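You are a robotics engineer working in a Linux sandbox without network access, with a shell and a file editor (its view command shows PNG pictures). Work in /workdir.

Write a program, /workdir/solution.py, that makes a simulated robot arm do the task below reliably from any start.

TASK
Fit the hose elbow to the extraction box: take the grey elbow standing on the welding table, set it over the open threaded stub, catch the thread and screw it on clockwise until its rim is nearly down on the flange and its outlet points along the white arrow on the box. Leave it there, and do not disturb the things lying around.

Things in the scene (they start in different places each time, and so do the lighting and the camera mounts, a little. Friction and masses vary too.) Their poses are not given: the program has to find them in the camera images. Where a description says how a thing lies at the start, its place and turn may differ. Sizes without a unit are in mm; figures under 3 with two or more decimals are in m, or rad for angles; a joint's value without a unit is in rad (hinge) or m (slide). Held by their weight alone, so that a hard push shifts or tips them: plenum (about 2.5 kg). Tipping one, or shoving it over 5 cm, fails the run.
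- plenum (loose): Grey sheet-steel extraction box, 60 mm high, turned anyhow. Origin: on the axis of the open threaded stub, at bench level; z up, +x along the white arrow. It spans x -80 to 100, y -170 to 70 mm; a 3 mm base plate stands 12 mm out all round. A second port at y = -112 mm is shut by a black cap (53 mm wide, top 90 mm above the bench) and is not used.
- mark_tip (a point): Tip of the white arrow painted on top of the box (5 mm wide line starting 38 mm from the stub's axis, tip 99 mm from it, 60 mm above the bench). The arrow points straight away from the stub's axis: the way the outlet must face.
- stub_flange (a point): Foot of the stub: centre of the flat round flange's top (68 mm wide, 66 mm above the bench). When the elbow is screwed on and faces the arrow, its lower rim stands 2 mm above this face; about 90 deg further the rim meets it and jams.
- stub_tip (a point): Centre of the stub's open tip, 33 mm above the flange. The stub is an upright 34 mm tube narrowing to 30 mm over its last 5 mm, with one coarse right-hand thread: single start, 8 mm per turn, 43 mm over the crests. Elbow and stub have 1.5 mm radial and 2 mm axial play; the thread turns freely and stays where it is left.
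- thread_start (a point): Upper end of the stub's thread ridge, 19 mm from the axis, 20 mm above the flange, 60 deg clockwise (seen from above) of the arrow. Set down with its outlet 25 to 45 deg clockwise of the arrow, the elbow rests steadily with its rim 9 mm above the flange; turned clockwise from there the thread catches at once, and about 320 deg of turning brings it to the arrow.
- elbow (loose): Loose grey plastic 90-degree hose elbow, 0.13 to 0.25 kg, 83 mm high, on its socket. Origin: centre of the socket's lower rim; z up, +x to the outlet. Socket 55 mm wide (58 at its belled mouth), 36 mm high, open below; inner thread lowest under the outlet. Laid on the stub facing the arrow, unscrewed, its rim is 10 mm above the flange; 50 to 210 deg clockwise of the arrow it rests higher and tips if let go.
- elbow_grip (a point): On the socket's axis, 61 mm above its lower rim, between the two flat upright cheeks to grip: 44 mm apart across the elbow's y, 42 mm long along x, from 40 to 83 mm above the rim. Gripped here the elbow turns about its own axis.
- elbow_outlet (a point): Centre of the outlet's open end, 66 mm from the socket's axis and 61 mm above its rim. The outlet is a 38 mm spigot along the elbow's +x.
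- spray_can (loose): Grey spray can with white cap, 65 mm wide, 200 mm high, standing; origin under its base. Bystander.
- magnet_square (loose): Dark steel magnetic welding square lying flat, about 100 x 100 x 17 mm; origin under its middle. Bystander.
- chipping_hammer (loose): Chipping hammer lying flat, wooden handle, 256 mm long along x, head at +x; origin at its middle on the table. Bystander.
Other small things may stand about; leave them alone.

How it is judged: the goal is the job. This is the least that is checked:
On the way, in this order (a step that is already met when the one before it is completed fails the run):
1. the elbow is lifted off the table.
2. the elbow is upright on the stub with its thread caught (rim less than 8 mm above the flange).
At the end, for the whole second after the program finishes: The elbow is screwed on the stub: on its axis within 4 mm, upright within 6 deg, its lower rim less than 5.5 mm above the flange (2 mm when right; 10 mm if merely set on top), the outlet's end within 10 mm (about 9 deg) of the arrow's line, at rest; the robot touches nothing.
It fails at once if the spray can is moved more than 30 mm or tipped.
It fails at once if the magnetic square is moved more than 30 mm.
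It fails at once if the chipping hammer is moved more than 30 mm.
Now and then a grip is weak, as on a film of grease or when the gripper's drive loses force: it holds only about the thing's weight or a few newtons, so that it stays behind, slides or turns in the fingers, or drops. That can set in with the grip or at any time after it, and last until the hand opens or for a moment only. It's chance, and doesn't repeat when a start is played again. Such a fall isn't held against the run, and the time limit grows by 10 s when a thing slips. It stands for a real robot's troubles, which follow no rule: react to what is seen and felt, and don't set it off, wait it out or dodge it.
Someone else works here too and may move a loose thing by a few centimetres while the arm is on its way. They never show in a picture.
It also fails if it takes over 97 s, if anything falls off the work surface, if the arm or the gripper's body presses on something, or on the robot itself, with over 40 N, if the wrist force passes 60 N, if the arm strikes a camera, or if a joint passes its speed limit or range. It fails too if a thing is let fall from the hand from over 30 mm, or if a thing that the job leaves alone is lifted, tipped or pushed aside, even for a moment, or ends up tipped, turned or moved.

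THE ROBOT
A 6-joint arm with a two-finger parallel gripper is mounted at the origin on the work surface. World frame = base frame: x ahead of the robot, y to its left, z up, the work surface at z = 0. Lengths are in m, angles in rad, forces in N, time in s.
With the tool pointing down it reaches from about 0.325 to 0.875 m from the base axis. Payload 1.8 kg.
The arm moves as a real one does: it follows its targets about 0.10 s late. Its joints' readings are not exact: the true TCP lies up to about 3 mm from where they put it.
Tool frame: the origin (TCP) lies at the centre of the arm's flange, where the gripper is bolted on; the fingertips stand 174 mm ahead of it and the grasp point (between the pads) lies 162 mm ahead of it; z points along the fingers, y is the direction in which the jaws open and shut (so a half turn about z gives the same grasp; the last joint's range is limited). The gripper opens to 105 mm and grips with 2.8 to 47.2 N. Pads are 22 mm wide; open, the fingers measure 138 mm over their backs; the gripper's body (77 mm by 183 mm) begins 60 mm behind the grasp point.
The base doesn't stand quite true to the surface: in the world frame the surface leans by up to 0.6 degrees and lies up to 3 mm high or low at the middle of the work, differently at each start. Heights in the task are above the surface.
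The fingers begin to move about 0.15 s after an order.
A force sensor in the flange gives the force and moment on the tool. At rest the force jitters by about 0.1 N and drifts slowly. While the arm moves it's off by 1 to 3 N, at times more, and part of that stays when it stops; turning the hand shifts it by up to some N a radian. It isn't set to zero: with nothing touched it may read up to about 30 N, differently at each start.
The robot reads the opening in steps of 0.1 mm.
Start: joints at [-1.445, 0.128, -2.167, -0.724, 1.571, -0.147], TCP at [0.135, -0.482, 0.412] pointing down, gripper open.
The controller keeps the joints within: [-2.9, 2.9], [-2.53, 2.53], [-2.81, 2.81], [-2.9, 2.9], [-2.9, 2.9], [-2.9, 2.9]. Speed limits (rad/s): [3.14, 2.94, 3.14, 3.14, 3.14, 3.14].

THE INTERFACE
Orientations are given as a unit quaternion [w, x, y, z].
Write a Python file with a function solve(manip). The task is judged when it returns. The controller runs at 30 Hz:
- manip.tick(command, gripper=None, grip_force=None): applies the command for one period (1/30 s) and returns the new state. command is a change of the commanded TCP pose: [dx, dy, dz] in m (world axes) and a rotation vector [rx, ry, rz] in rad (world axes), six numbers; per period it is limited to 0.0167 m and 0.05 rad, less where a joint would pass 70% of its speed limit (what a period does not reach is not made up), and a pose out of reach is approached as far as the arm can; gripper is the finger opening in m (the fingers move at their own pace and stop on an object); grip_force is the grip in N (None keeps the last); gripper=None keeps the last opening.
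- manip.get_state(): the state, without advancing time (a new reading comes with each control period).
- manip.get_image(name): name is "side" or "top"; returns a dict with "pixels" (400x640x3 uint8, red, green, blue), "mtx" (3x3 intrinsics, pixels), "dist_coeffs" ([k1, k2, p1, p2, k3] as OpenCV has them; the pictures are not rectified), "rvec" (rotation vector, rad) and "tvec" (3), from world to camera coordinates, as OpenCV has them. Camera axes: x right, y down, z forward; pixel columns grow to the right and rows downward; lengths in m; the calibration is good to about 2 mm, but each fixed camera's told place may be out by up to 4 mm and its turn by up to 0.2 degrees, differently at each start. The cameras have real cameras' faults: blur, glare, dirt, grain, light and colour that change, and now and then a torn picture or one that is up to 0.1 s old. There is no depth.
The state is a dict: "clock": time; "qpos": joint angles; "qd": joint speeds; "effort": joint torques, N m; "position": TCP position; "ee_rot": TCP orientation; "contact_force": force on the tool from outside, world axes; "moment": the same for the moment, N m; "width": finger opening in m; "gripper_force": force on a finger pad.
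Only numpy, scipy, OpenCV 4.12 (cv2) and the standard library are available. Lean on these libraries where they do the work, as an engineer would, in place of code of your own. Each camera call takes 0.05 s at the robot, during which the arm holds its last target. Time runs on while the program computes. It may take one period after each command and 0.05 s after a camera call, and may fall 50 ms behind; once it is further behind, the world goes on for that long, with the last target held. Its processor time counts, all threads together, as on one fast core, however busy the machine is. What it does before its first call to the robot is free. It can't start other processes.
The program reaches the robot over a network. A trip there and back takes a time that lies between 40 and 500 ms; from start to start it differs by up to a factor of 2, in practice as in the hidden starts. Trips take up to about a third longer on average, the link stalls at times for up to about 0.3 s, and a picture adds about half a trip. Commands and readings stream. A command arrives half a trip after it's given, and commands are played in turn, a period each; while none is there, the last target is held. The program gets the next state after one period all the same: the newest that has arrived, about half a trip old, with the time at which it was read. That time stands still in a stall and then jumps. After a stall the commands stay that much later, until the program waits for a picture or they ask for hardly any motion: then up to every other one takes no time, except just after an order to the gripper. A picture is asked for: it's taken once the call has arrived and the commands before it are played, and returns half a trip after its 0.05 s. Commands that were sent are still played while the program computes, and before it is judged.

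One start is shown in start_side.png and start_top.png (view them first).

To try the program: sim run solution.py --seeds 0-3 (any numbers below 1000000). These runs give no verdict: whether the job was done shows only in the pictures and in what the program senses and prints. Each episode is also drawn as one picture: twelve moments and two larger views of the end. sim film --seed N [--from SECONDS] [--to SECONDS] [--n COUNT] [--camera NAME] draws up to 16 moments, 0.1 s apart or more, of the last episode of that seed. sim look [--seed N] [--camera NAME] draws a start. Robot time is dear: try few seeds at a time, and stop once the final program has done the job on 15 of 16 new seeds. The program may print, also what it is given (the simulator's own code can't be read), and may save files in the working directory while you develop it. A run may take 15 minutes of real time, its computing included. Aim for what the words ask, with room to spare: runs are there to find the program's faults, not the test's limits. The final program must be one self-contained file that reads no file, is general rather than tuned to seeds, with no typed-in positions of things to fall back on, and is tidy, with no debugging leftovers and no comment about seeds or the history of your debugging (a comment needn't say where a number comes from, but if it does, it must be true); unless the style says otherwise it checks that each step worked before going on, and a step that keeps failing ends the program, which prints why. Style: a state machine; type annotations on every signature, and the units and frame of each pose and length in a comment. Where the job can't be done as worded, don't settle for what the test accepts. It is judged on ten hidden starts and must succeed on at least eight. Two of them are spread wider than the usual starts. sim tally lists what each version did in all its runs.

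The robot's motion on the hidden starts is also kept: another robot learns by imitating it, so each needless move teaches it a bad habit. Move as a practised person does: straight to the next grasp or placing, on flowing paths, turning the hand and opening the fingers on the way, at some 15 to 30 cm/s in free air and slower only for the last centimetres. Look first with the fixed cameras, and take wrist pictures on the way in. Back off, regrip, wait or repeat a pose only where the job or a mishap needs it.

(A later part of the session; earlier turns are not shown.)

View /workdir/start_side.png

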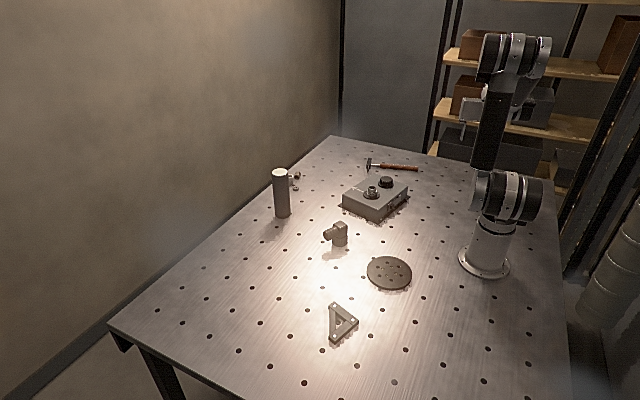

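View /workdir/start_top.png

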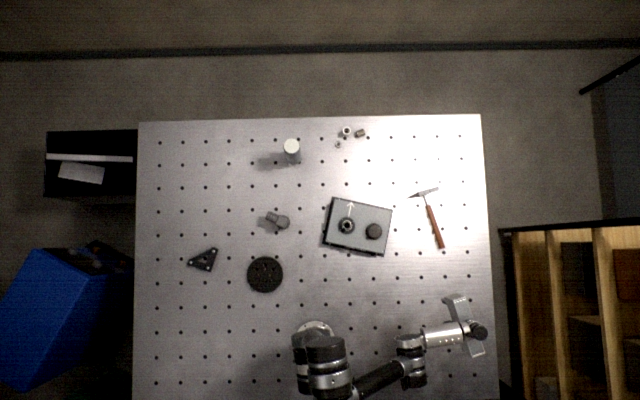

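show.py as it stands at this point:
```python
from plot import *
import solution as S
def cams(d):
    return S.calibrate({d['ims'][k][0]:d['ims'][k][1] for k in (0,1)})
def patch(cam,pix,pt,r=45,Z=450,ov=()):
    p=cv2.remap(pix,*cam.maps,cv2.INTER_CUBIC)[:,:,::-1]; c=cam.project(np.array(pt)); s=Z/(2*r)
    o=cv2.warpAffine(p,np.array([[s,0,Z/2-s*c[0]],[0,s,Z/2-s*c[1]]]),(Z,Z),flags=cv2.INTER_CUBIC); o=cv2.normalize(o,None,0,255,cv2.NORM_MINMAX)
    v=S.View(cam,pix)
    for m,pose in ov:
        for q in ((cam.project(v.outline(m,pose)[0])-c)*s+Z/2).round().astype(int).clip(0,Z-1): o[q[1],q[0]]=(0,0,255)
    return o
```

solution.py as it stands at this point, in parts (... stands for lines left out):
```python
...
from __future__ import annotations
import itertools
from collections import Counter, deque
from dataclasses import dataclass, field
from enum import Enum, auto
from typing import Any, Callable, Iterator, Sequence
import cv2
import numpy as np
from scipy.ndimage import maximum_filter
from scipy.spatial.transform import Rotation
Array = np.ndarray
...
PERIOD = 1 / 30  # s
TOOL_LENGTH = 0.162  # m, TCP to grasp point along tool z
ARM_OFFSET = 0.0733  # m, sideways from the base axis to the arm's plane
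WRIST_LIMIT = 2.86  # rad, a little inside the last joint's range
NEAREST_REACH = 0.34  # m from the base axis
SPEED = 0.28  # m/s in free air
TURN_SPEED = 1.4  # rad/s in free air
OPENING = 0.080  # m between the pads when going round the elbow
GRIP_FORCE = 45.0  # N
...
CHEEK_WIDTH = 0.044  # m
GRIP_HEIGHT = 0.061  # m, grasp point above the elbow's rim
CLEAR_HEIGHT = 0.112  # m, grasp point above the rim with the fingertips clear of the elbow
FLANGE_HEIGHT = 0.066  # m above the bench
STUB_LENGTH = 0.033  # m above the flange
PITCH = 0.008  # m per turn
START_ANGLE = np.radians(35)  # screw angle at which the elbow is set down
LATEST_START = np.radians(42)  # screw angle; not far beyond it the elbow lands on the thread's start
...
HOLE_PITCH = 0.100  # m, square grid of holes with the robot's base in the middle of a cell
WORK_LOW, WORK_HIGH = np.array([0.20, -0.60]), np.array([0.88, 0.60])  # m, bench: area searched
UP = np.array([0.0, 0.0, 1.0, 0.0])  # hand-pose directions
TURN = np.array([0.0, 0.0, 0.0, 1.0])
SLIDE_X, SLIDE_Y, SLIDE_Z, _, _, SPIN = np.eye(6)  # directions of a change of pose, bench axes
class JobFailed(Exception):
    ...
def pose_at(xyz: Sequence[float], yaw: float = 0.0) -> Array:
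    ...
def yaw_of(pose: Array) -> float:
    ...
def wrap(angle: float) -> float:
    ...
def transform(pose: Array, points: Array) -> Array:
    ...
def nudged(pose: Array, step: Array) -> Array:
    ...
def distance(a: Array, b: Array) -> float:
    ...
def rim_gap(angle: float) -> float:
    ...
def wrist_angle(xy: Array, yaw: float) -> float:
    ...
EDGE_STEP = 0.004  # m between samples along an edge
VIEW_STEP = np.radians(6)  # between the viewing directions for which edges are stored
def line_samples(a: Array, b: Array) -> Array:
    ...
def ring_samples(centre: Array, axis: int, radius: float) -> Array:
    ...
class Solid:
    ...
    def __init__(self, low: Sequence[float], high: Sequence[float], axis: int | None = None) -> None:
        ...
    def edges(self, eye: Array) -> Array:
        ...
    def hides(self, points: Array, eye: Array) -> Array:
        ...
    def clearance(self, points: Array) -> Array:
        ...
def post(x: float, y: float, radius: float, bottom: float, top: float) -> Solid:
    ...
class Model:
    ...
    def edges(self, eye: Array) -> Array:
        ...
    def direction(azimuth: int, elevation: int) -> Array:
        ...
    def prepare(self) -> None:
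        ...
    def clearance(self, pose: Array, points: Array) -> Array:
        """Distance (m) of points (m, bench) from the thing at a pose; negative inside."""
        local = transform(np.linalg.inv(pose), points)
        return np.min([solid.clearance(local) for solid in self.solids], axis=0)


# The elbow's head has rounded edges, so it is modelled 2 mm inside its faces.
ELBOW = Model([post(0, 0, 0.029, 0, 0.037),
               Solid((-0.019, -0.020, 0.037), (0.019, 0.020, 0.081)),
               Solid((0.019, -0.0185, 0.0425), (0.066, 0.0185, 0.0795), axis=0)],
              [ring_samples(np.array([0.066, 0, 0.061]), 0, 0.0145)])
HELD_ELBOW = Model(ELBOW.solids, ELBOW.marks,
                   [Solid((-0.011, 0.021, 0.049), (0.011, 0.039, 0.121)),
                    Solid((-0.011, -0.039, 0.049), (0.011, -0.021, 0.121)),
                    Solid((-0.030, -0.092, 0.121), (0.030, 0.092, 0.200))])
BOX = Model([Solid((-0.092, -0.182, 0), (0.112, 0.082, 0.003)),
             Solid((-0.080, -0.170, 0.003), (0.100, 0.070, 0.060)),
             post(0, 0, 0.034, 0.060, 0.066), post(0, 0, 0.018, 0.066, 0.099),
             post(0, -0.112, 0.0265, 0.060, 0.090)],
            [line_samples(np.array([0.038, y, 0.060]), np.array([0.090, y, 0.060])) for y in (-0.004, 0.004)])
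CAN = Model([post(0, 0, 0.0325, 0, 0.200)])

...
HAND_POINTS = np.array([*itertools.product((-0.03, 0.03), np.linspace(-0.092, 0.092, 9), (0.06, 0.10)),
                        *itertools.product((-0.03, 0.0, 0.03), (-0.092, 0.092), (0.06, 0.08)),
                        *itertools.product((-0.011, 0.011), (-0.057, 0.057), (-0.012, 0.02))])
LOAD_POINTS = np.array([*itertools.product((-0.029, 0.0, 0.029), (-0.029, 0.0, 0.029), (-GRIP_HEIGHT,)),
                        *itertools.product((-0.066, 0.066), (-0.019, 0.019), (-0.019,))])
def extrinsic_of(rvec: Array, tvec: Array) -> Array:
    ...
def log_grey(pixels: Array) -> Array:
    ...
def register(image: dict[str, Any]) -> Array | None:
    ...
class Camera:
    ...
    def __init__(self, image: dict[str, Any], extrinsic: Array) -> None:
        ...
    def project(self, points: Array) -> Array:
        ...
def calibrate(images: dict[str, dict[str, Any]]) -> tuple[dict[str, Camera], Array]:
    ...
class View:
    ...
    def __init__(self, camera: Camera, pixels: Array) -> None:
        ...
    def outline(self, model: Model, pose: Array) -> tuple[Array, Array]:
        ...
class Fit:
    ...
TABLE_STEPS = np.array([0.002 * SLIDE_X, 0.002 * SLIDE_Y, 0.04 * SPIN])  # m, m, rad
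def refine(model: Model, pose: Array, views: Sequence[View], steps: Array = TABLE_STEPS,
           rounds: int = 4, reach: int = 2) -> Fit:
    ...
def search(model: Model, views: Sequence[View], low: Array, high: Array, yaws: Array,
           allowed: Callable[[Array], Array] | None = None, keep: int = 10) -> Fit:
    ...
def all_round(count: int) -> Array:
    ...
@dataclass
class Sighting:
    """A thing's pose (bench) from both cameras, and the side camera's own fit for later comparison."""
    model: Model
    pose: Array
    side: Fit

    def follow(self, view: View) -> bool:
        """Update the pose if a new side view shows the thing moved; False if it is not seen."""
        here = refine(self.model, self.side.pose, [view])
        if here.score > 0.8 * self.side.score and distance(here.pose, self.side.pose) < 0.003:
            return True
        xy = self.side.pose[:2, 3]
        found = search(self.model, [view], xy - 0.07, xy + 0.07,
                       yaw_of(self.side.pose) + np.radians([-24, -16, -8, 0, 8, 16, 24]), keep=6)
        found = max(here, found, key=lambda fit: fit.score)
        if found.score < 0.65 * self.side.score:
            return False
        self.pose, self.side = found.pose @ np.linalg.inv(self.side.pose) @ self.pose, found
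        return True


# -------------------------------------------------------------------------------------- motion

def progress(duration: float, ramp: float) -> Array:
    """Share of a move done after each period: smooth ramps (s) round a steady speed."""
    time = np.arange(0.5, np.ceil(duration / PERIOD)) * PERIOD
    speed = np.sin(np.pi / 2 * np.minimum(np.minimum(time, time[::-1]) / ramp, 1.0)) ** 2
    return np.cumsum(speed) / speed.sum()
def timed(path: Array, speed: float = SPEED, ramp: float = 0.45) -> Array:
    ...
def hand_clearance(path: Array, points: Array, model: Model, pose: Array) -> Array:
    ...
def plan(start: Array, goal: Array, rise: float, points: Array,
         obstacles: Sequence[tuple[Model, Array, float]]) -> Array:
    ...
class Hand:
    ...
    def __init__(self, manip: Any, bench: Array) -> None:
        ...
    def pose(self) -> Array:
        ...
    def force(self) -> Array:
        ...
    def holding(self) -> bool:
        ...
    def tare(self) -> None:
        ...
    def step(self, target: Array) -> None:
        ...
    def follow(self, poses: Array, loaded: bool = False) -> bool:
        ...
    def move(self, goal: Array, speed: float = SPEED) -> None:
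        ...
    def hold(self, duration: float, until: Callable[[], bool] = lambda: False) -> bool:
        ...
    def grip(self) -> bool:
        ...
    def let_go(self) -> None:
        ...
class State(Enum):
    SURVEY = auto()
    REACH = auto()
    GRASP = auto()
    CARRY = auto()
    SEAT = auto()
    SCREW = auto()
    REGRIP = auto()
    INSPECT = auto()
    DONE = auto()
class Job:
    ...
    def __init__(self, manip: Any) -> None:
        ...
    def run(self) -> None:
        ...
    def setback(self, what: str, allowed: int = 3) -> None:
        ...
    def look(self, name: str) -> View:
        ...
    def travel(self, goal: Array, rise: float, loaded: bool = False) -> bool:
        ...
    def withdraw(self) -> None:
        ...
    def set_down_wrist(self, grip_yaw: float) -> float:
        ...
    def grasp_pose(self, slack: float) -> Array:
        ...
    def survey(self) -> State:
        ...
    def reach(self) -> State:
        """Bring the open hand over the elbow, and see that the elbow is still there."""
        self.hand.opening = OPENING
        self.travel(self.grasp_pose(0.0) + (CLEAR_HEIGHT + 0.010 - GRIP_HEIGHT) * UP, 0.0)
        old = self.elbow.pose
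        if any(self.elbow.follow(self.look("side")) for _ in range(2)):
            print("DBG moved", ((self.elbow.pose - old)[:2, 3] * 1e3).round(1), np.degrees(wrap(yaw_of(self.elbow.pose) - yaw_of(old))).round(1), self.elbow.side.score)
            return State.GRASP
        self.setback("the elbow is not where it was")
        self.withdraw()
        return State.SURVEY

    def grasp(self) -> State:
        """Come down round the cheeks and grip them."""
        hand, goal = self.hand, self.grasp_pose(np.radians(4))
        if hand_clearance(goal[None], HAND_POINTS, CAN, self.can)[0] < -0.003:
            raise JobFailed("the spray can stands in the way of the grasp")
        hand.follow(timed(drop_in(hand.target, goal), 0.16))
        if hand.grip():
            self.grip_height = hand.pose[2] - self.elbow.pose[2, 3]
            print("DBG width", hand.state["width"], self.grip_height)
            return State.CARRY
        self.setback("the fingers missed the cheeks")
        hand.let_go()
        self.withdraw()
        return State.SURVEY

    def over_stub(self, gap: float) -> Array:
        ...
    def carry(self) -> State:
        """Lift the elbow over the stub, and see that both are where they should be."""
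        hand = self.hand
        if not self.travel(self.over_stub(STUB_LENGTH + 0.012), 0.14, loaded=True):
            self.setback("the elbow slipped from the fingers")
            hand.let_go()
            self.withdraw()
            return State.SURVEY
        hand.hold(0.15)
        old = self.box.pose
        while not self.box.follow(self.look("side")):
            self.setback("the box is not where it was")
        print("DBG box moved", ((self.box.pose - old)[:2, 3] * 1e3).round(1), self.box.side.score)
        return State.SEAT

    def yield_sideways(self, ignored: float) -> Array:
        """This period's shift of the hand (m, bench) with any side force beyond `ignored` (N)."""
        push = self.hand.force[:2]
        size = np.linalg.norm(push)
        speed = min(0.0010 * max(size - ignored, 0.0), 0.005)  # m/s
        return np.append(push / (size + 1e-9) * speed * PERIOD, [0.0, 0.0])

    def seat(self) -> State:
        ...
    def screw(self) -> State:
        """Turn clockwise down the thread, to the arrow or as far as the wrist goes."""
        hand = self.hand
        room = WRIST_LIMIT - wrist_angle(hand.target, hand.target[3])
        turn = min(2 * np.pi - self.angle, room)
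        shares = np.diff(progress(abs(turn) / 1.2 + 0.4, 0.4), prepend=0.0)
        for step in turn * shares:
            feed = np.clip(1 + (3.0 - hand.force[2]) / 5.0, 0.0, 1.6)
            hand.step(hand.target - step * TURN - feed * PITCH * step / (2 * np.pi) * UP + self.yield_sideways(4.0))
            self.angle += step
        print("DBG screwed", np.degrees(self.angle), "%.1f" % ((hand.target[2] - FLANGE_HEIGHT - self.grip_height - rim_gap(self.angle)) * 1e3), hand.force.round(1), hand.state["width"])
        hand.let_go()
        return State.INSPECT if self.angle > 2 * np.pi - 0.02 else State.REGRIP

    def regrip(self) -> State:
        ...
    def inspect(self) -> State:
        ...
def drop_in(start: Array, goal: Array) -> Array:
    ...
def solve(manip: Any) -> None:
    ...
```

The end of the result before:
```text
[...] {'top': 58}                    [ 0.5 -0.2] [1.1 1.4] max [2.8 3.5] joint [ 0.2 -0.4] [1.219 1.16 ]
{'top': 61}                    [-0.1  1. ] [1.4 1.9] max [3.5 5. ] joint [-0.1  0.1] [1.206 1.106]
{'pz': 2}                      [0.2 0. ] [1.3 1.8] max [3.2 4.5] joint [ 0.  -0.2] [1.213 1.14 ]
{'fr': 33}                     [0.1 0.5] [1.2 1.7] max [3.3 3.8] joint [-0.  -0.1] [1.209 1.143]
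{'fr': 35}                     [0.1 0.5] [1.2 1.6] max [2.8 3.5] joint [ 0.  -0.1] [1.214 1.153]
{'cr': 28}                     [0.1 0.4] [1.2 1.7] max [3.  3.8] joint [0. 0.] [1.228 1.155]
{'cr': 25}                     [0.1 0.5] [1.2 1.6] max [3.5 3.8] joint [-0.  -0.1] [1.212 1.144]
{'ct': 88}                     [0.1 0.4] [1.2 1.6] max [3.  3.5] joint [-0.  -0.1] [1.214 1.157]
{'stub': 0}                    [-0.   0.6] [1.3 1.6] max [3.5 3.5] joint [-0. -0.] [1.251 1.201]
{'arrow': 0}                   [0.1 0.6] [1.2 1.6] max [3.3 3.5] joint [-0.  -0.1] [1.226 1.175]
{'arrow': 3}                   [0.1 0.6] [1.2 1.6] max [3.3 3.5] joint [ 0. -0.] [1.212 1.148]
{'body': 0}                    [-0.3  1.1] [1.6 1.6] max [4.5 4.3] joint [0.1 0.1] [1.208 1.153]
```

```bash
cd /workdir; python3 - <<'E'
s=open('solution.py').read()
def rep(a,b):
    global s
    assert s.count(a)==1,a
    s=s.replace(a,b)
rep(" * UP + self.yield_sideways(4.0))"," * UP)")
rep("Solid((-0.080, -0.170, 0.003), (0.100, 0.070, 0.060))","Solid((-0.080, -0.170, 0.003), (0.100, 0.070, 0.059))")
i=s.index("    def follow(self, view: View)"); j=s.index("# -------------------------------------------------------------------------------------- motion")
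s=s[:i]+'''    def seen_again(self, view: View) -> Fit | None:
        """The side camera's fit in a new view, within some cm of the last; None if it is not there."""
        here = refine(self.model, self.side.pose, [view])
        if here.score > 0.85 * self.side.score and distance(here.pose, self.side.pose) < 0.003:
            return here
        xy = self.side.pose[:2, 3]
        found = search(self.model, [view], xy - 0.07, xy + 0.07,
                       yaw_of(self.side.pose) + np.radians([-24, -16, -8, 0, 8, 16, 24]), keep=6)
        found = max(here, found, key=lambda fit: fit.score)
        return found if found.score > 0.6 * self.side.score else None


'''+s[j:]
i=s.index("        old = self.elbow.pose\n"); j=s.index("    def grasp(self)")
s=s[:i]+'''        elbow = self.elbow
        seen = elbow.seen_again(self.look("side")) or elbow.seen_again(self.look("side"))
        if seen is None:
            self.setback("the elbow is not where it was")
            self.withdraw()
            return State.SURVEY
        print("DBG moved", ((seen.pose - elbow.side.pose)[:2, 3] * 1e3).round(1), np.degrees(wrap(yaw_of(seen.pose) - yaw_of(elbow.side.pose))).round(1), "%.2f %.2f" % (seen.score, elbow.side.score))
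        if distance(seen.pose, elbow.side.pose) > 0.006:  # less than this is the fit's own scatter
            self.elbow = Sighting(ELBOW, seen.pose @ np.linalg.inv(elbow.side.pose) @ elbow.pose, seen)
        return State.GRASP

'''+s[j:]
i=s.index("        old = self.box.pose\n"); j=s.index("    def yield_sideways")
s=s[:i]+'''        side = self.look("side")
        while (seen := self.box.seen_again(side)) is None:
            self.setback("the box is not where it was")
            side = self.look("side")
        print("DBG box moved", ((seen.pose - self.box.side.pose)[:2, 3] * 1e3).round(1), "%.2f" % (seen.score / self.box.side.score))
        if distance(seen.pose, self.box.side.pose) > 0.004:
            pose = refine(BOX, seen.pose, [self.look("top"), side], reach=3).pose
            print("DBG box joint", ((pose - self.box.pose)[:2, 3] * 1e3).round(1))
            self.box = Sighting(BOX, pose if distance(pose, self.box.pose) > 0.004 else self.box.pose, seen)
        return State.SEAT

'''+s[j:]
open('solution.py','w').write(s)
E
cat > go.sh <<'E'
cat solution.py $2 logwrap.py > dev.py; sim run dev.py --seeds $1 | grep -v -e "printed:" -e drawn | grep -v -E '^ +[0-9.]+ [a-z]+$' | sed 's/(forces smoothed.*limit)//'
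E
bash go.sh 4-15
```

```text
seed 4: ran (14.58 s, 0.76 s of it while the program computed)
  peaks : {'wrist_N': 17.7, 'joint_speed': 0.54}
    0.0 DBG [ 557.3 -194.5] -34 1.10; [779.8 125. ] 0 0.91; [533.8 190.8] 107 0.53;
    4.8 DBG moved [-1.  -0.8] -0.3 0.61 0.60
    7.2 DBG width 0.043808 0.06129785643101988
    10.1 DBG box moved [ 0.5 -0.8] 0.84
    13.0 DBG seat 11.3 [-0.6  4.3  6.3] [-0.   0.1] 35.0
    13.0 stopped: blocked
    log 10
seed 5: ran (16.12 s, 0.91 s of it while the program computed)
  peaks : {'wrist_N': 9.79, 'joint_speed': 0.54}
    0.0 DBG [464.5 -36.5] -17 1.21; [726.  176.8] 0 1.12; [390.5 281. ] 69 0.78;
    5.3 DBG moved [-0.5  0.2] -0.6 0.81 0.82
    7.6 DBG width 0.043808 0.06099955923124043
    11.3 DBG box moved [0. 0.] 0.87
    14.5 DBG seat 9.8 [-3.3  3.4  7.2] [-0.2  0.3] 35.0
    14.5 stopped: blocked
    log 11
seed 6: ran (14.96 s, 0.93 s of it while the program computed)
  peaks : {'wrist_N': 10.43, 'joint_speed': 0.58}
    0.0 DBG [ 573.5 -196.2] -11 1.10; [799.  85.] -1 0.90; [660.8 260.8] -172 0.66;
    5.5 DBG moved [ 1.  -5.7] -5.2 0.48 0.63
    7.6 DBG width 0.043808 0.06167620034520959
    10.1 DBG box moved [-0.2  0. ] 0.94
    13.2 DBG seat 11.4 [3.7 4.1 6.4] [0.5 0.5] 35.000000000000014
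    13.2 stopped: blocked
    log 8
seed 7: ran (14.55 s, 0.93 s of it while the program computed)
  peaks : {'wrist_N': 22.31, 'joint_speed': 0.57}
    0.0 DBG [567.  -76.2] -22 1.20; [727.8  99.8] 15 0.96; [499.3 383.5] 109 0.71;
    5.3 DBG moved [-0.5  1. ] -0.3 0.85 0.75
    7.2 DBG width 0.043808 0.06121033123477298
    10.3 DBG box moved [ 0.  -0.5] 0.90
    13.0 DBG seat 14.7 [-0.9  0.6  6.4] [0. 0.] 35.0
    13.0 stopped: blocked
    log 9
seed 8: ran (13.68 s, 0.58 s of it while the program computed)
  peaks : {'wrist_N': 6.17, 'joint_speed': 0.49}; upsets: ['elbow was moved 16 mm at 4.6 s']
    0.0 DBG [560.8 -74.2] 23 1.14; [759.3 151.3] -15 1.16; [484.  204.5] -59 0.63;
    4.7 DBG moved [ 8.5 11.8] -12.3 0.82 0.81
    7.0 DBG width 0.04736 0.0629360722117443
    8.9 DBG box moved [0.2 0. ] 0.91
    11.9 DBG seat 13.5 [1.1 2.3 6.1] [0. 0.] 35.0
    11.9 stopped: blocked
    log 12
seed 9: ran (15.52 s, 0.93 s of it while the program computed)
  peaks : {'wrist_N': 16.47, 'joint_speed': 0.34}; upsets: ['elbow was moved 22 mm at 5.4 s']
    0.0 DBG [ 514.3 -265.7] 22 1.10; [732.  132.8] 9 0.76; [583.8 302.5] 176 0.64;
    5.7 DBG moved [-19.5 -10.2] -0.3 0.88 0.80
    8.0 DBG width 0.043808 0.06190108239430427
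    11.1 DBG box moved [0. 0.] 0.95
    13.9 DBG seat 13.8 [1.1 5.3 6.3] [0.  0.2] 35.0
    13.9 stopped: blocked
    log 14
seed 10: ran (14.39 s, 0.6 s of it while the program computed)
  peaks : {'wrist_N': 16.71, 'joint_speed': 0.5}
    0.0 DBG [ 554.  -127.2] -28 1.27; [735.3 119. ] -3 1.00; [482.3 133.8] 93 0.77;
    4.5 DBG moved [0. 0.] 0.0 0.81 0.83
    6.7 DBG width 0.043808 0.061232125927010154
    9.9 DBG box moved [0. 0.] 0.89
    12.8 DBG seat 12.8 [-1.2  3.6  6.2] [-0.  0.] 35.0
    12.8 stopped: blocked
    log 13
seed 11: ran (15.28 s, 0.68 s of it while the program computed)
  peaks : {'wrist_N': 8.06, 'joint_speed': 0.55}
    0.0 DBG [ 459.5 -230.2] -38 0.52; [747.8  88. ] 7 0.39; [487.3 203.3] 36 0.50;
    4.7 DBG moved [ 0.5 -1.8] 1.1 0.78 0.87
    6.8 DBG width 0.043955999999999995 0.06132834689962789
    10.6 DBG box moved [0.2 0.3] 0.82
    13.6 DBG seat 9.3 [-2.5  4.2  6.5] [-0.3  0.7] 35.0
    13.6 stopped: blocked
    log 15
seed 12: ran (14.02 s, 0.85 s of it while the program computed)
  peaks : {'wrist_N': 21.6, 'joint_speed': 0.54}
    0.0 DBG [ 503.  -135.5] -26 1.28; [803.  113.5] 0 1.35; [598.8 205. ] 69 1.02;
    4.8 DBG moved [0. 0.] 0.0 1.01 1.04
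    6.8 DBG width 0.043808 0.06142214956366048
    10.3 DBG box moved [ 0.  -0.3] 0.90
    12.5 DBG seat 14.9 [-2.3  0.9  6.4] [-0.  0.] 35.0
    12.5 stopped: blocked
    log 16
seed 13: ran (15.47 s, 0.9 s of it while the program computed)
  peaks : {'wrist_N': 13.44, 'joint_speed': 0.53}; upsets: ['elbow was moved 32 mm at 5.0 s']
    0.0 DBG [610.3  32.3] -19 1.24; [785.5 138.5] 11 0.85; [529.5 374.5] 110 0.82;
    5.7 DBG moved [-18.2 -27.2] 0.8 0.81 0.97
    7.9 DBG width 0.043808 0.06137586883558002
    11.0 DBG box moved [0.  0.3] 0.93
    13.8 DBG seat 12.8 [-2.2  3.6  6.1] [-0.   0.1] 35.0
    13.8 stopped: blocked
    log 17
seed 14: ran (14.67 s, 0.82 s of it while the program computed)
  peaks : {'wrist_N': 17.72, 'joint_speed': 0.39}
    0.0 DBG [502.8 -72.5] 29 1.13; [731.3 101. ] -13 1.31; [477.8 135. ] -179 0.83;
    4.8 DBG moved [0. 0.] 0.0 0.95 1.07
    7.0 DBG width 0.043955999999999995 0.06102873042974133
    10.0 DBG box moved [-0.5  0.5] 0.95
    13.0 DBG seat 11.5 [-2.4  4.   8.3] [-0.   0.1] 29.222945226252733
    13.0 stopped: blocked
    log 19
seed 15: ran (12.33 s, 0.79 s of it while the program computed)
  peaks : {'wrist_N': 9.59, 'joint_speed': 0.24}
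    0.0 DBG [ 589.8 -145.7] -37 1.24; [732.8 138.8] 4 1.38; [594.3 266.5] -72 1.11;
    5.0 DBG moved [ 0.  -0.5] 0.9 1.07 1.09
    6.9 DBG width 0.043808 0.061172793563873146
    9.3 DBG box moved [0. 0.] 0.91
    10.8 DBG seat 24.1 [-1.5  0.2  7.1] [0. 0.] 35.0
    10.8 stopped: blocked
    log 18
12 run
```

```bash
cd /workdir; python3 - <<'E'
from show import *
import re
from scipy.spatial.transform import Rotation as R
np.set_printoptions(precision=1,suppress=True,linewidth=200)
for k in range(4,20):
    d=L(k); C,b=cams(d); inv=np.linalg.inv(b)
    box=np.array(re.search(r'\[(.*?)\]',d['notes'][1][1]).group(1).split(),float)
    i0=[i for i,n in d['notes'] if n=='seat'][0]; i1=[i for i,n in d['notes'] if n.startswith('DBG seat')][0]
    T=[x[2] for x in d['ticks']]; F0=np.mean([s['contact_force'] for s in T[i0-2:i0+3]],0)
    rim=lambda s:S.transform(inv,s['position']+R.from_quat(s['ee_rot'],scalar_first=True).apply([0,0,.223]))*1e3-[*box,66]
    print(k,'lean',np.degrees(cv2.Rodrigues(b[:3,:3])[0].ravel())[:2].round(2)*10,rim(T[i0+3]),rim(T[i1-12]),rim(T[i1-1]))
    if k in (13,9,18):
        for s in T[i1-24:i1:2]: print('     ',rim(s),s['contact_force']-F0)
E
```

```text
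4 lean [1.1 6. ] [-0.8  0.8 46. ] [ 5.2 -7.5 30. ] [ 5.5 -7.3 26.5]
5 lean [ 4.8 -2.6] [ 0.1 -0.4 47.2] [ 0.  -0.4 11.7] [ 0.8 -0.7 10.9]
6 lean [ 0.3 -5.7] [-0.2 -0.1 46.9] [ 0.  -0.1 11.3] [ 0.8 -0.5 10.5]
7 lean [4.7 1.1] [-0.1  1.1 47. ] [-0.  -0.5 12.1] [ 0.7 -0.7 11.4]
8 lean [0.2 3.5] [-0.4  0.9 46.4] [ 0.3 -0.3 24.2] [ 1.4 -0.6 21.3]
9 lean [ 4.6 -3. ] [-0.7  0.8 46.1] [ 0.  -0.4 27.2] [ 0.9 -0.7 24.1]
      [ 0.2 -0.4 32. ] [ 0.9 -0.3  0.4]
      [ 0.1 -0.4 31.1] [ 0.8 -0.1  0.9]
      [ 0.  -0.4 30.1] [ 0.6 -0.1  0.5]
      [-0.  -0.4 29.4] [0.2 0.2 1. ]
      [ 0.  -0.4 28.7] [ 0.1 -0.2  0.9]
      [ 0.  -0.4 28. ] [0.2 0.2 0.6]
      [ 0.  -0.4 27.2] [0.1 0.5 0.1]
      [ 0.  -0.4 26.6] [0.5 0.8 0.9]
      [ 0.  -0.4 25.8] [0.5 0.6 1.3]
      [ 0.  -0.4 25.1] [0.6 0.6 1. ]
      [ 0.1 -0.4 24.4] [0.  0.4 2.3]
      [ 0.6 -0.6 24.2] [-0.9  0.7  5.9]
10 lean [-0.1  4.3] [ 0.3  0.5 46.8] [-0.  -0.2 24.2] [ 0.6 -0.2 20.8]
11 lean [6.2 0.3] [-0.5  0.3 45.8] [ 0.  -0.3 22.8] [ 0.2 -0.3 19.1]
12 lean [-0.5  2.6] [-0.4  0.8 48.2] [ 0.5 -0.4 28.3] [ 1.  -0.3 24.7]
13 lean [4.2 5.3] [-0.5  1.1 46.2] [ 0.  -0.3 25.7] [ 0.5 -0.3 22.3]
      [ 0.1 -0.3 30.1] [ 0.4 -0.2  0.2]
      [ 0.1 -0.3 29.2] [0.4 0.6 0.3]
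      [ 0.1 -0.3 28.5] [ 0.5 -0.1  0.5]
      [ 0.1 -0.3 28. ] [ 0.3 -0.3  0.8]
      [ 0.  -0.3 27.2] [ 0.6 -0.4  0.6]
      [ 0.  -0.3 26.6] [0.4 0.  0.7]
      [ 0.  -0.3 25.7] [ 0.5 -0.6  1. ]
      [ 0.  -0.3 25.1] [-0.1 -0.3  0.6]
      [ 0.  -0.3 24.6] [-0.1 -0.5  1.1]
      [ 0.1 -0.3 23.5] [0.4 0.8 1.3]
      [ 0.2 -0.3 23.1] [-0.3  1.4  2.8]
      [ 0.4 -0.3 22.5] [-1.2  3.8  6.4]
14 lean [-0.6  4.7] [-0.1 -0.1 47. ] [ 0.  -0.1 27.2] [ 0.7 -0.2 24. ]
15 lean [-1.7 -1.3] [-0.4  0.6 46.1] [ 0.1 -0.  21.7] [ 0.5 -0.2 18.9]
16 lean [-2.3 -3.9] [-0.1  0.6 46.6] [ 0.  -0.2 28. ] [ 0.7 -0.5 24.5]
17 lean [1.9 3.9] [-0.8 -0.4 46.2] [ 0.  -0.7 25.8] [ 0.3 -0.5 22.4]
18 lean [4.9 0.3] [ 0.1  0.8 46.9] [ 3.2 -1.3 38.8] [ 1.5 -1.  33.5]
      [ 0.2 -0.  45.9] [0.  0.3 0.6]
      [ 0.9 -0.3 45.2] [0.1 0.1 1. ]
      [ 1.4 -0.6 43.8] [0.3 0.5 0.6]
      [ 1.9 -0.8 42.4] [-0.  -0.2  0.8]
      [ 2.4 -1.  41.2] [-0.2 -0.2  0.8]
      [ 3.  -1.2 39.9] [-0.2  0.1  0.5]
      [ 3.2 -1.3 38.8] [ 0.7 -0.3  0.8]
      [ 2.3 -1.  37. ] [-0.1 -0.2  0.6]
      [ 1.4 -0.7 35.3] [ 0.6 -0.3  1. ]
      [ 1.  -0.5 34.4] [ 0.2 -0.1  0.6]
      [ 1.2 -0.7 33.9] [0.3 0.4 3.9]
      [ 1.4 -0.9 33.6] [-1.9  0.5  7.5]
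19 lean [-2.4 -2.5] [-0.5  0.2 46. ] [-0.  -0.1 24.3] [ 0.9  0.2 20.9]
```

```bash
cd /workdir; cat > exp2.py <<'E'

def solve(manip):
    h=Hand(manip,np.eye(4))
    h.move(np.array([.55,-.05,.2,-1.])); h.move(np.array([.55,-.07,.18,-1.])); h.hold(.8); c=h.target.copy()
    for d,sp in (([0,3,0],.1),([0,5,0],.1),([0,8,0],.1),([0,12,0],.1),([0,9,0],.1),([0,6,0],.1),([0,3,0],.1),([0,0,0],.1),([0,3,8],.1),([0,3,0],.02),([3,3,8],.1),([3,3,0],.02),([0,3,8],.1),([0,3,0],.02)):
        h.move(c+np.r_[d,0]/1e3,sp); h.hold(.9); print(d,((h.pose-c)[:3]*1e3).round(1),h.state['effort'][:4].round(1))
E
bash go.sh 10 exp2.py
python3 - <<'E'
from show import *
import re
from scipy.spatial.transform import Rotation as R
np.set_printoptions(precision=1,suppress=True,linewidth=200)
T2=[]
for k in range(5,20):
    d=L(k); C,b=cams(d); inv=np.linalg.inv(b)
    box=np.array(re.search(r'\[(.*?)\]',d['notes'][1][1]).group(1).split(),float)/1e3
    im=[x for x in d['ims'] if x[0]=='side'][2]; s=d['ticks'][im[2]+2][2]
    rim=S.transform(inv,s['position']+R.from_quat(s['ee_rot'],scalar_first=True).apply([0,0,.223]))
    by=float(re.search(r'\] (\S+)',d['notes'][1][1]).group(1)); p=S.pose_at(rim,np.radians(by-35)); v=S.View(C['side'],im[1]['pixels'])
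    f=S.refine(S.HELD_ELBOW,p,[v],np.array([.0015*S.SLIDE_X,.0015*S.SLIDE_Y]),3,3); print(k,by,(f.pose[:3,3]-rim)*1e3,round(f.score,2))
    T2.append(patch(C['side'],im[1]['pixels'],rim+[0,0,.04],r=32,Z=380,ov=[(S.HELD_ELBOW,p)]))
cv2.imwrite('b.png',np.vstack([np.hstack(T2[i:i+5]) for i in (0,5,10)]))
E
```

View /workdir/b.png

```text
seed 10: ran (26.36 s)
  peaks : {'wrist_N': 1.7, 'joint_speed': 0.21}
    5.3 [0, 3, 0] [-0.   2.4  0.9] [ 11.1 -38.3   2.8  -6.3]
    6.6 [0, 5, 0] [-0.1  4.9  0.6] [ 10.7 -42.3   4.1  -5.4]
    8.0 [0, 8, 0] [0.4 7.9 1.4] [ 10.  -32.9   3.8  -3.4]
    9.4 [0, 12, 0] [-0.1 11.9  0.6] [ 10.3 -34.1   3.8  -3.1]
    10.8 [0, 9, 0] [-0.4  9.   0.6] [-11.4 -31.9  12.3  -2.3]
    12.1 [0, 6, 0] [0.3 5.6 1.6] [-10.5 -19.4  19.6  -0.2]
    13.5 [0, 3, 0] [0.2 2.7 0.9] [-10.5  -6.9  17.6  -1. ]
    14.9 [0, 0, 0] [-0.2 -0.2  0.9] [-10.6  -3.7  19.8  -0.5]
    16.4 [0, 3, 8] [0.1 2.7 8.7] [ 11.2 -39.5  18.8  -0.7]
    18.1 [0, 3, 0] [0.1 2.8 1.1] [11.1 -5.7  2.7 -6.1]
    19.7 [3, 3, 8] [3.  3.1 8.8] [  9.  -38.4  19.9  -0.7]
    21.4 [3, 3, 0] [3.1 3.1 1.1] [ 1.5 -6.6  2.8 -6.1]
    23.0 [0, 3, 8] [0.1 3.  8.9] [-11.1 -35.5   2.5  -0.7]
    24.7 [0, 3, 0] [-0.   2.6  1. ] [-7.8 -6.7  2.9 -6.1]
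    log 20
1 run
5 -33.0 [ 1.1 -4.1  0. ] 0.74
6 7.0 [ 5.6 -7.9  0. ] 0.47
7 -39.0 [ 2.6 -7.9  0. ] 0.68
8 -11.0 [-3.4  0.8  0. ] 0.59
9 -22.0 [ 3.  -7.1  0. ] 0.71
10 -34.0 [-1.5  1.5  0. ] 0.47
11 -17.0 [-1.9 -0.4  0. ] 0.58
12 23.0 [-1.5  7.9  0. ] 0.23
13 -28.0 [ 1.9 -7.9  0. ] 0.68
14 22.0 [-1.9  0.   0. ] 0.65
15 -38.0 [-4.1 -0.8  0. ] 0.56
16 -26.0 [ 2.6 -7.5  0. ] 0.87
17 -19.0 [ 0.8 -6.4  0. ] 0.59
18 -37.0 [-3.8  7.9  0. ] 0.69
19 29.0 [1.9 2.3 0. ] 0.76
```

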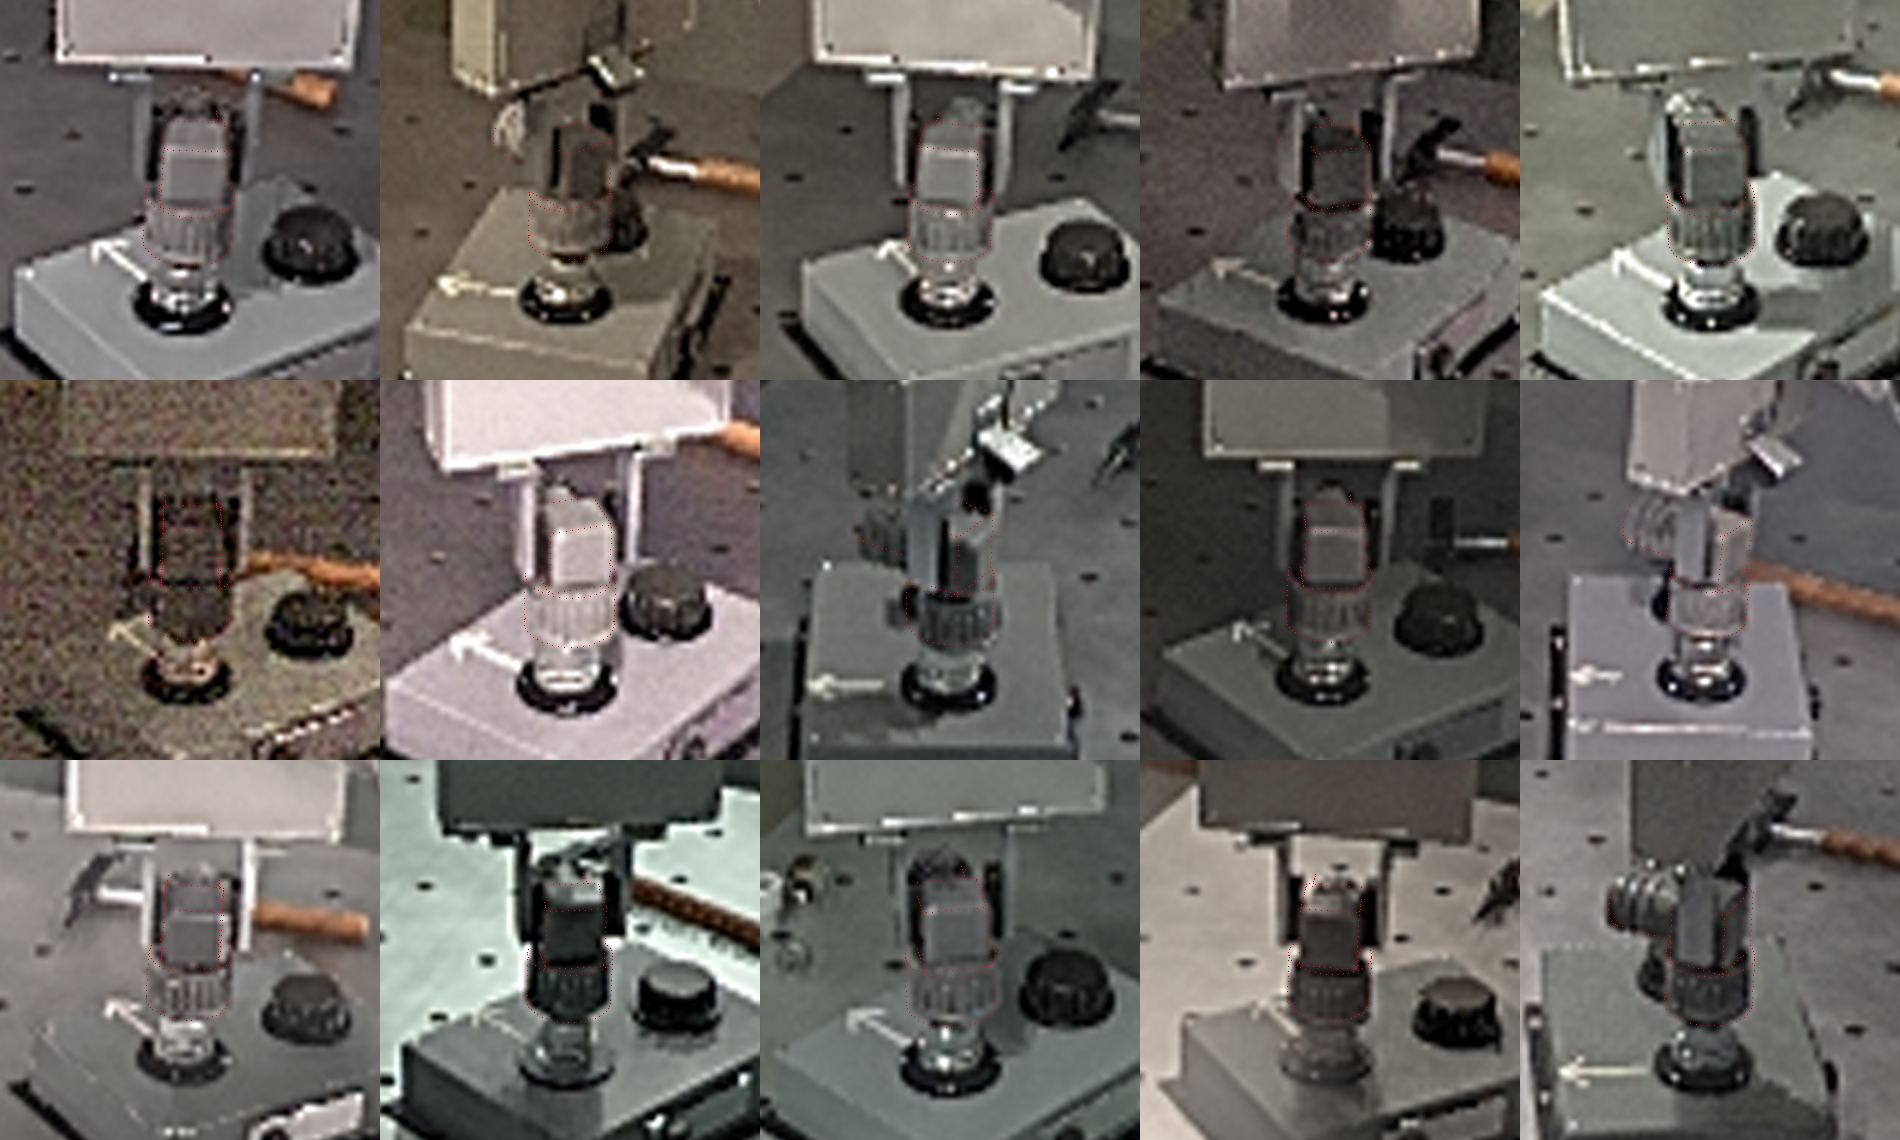

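```bash
cd /workdir; cat > exp3.py <<'E'

def solve(manip):
    images = {name: manip.get_image(name) for name in ("top", "side")}
    C,b=calibrate(images); h=Hand(manip,b); h.opening=.044
    for p in ((.52,-.15,.19,-1.),(.52,-.15,.19,.6),(.5,.3,.17,.6),(.5,.3,.17,-1),(.52,-.15,.19,-1.)):
        h.move(np.array(p)); h.hold(.7); manip.get_image('top'); manip.get_image('side')
E
bash go.sh 10 exp3.py;bash go.sh 12 exp3.py; bash go.sh 20 exp3.py
python3 - <<'E'
from show import *
from scipy.spatial.transform import Rotation as R
d=L(22); C,b=cams(d); inv=np.linalg.inv(b); T=[]
M=S.Model([S.Solid((-.024,-.0915,.06),(.024,.0915,.135))])
for n,im,i,s in d['ims'][:8]:
    g=S.transform(inv,s['position']+R.from_quat(s['ee_rot'],scalar_first=True).apply([0,0,.162]))
    T.append(patch(C[n],im['pixels'],g+[0,0,.08],r=45,Z=480,ov=[(M,S.pose_at(g,s['qpos'][0]-s['qpos'][5]))]))
cv2.imwrite('b.png',np.vstack([np.hstack(T[::2]),np.hstack(T[1::2])]))
E
```

View /workdir/b.png

```text
seed 10: ran (20.36 s)
  peaks : {'wrist_N': 1.38, 'joint_speed': 0.44}
    log 21
1 run
seed 12: ran (18.29 s)
  peaks : {'wrist_N': 1.23, 'joint_speed': 0.44}
    log 22
1 run
seed 20: ran (20.9 s)
  peaks : {'wrist_N': 1.72, 'joint_speed': 0.44}; upsets: ['elbow was moved 26 mm at 9.6 s']
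    log 23
1 run
```

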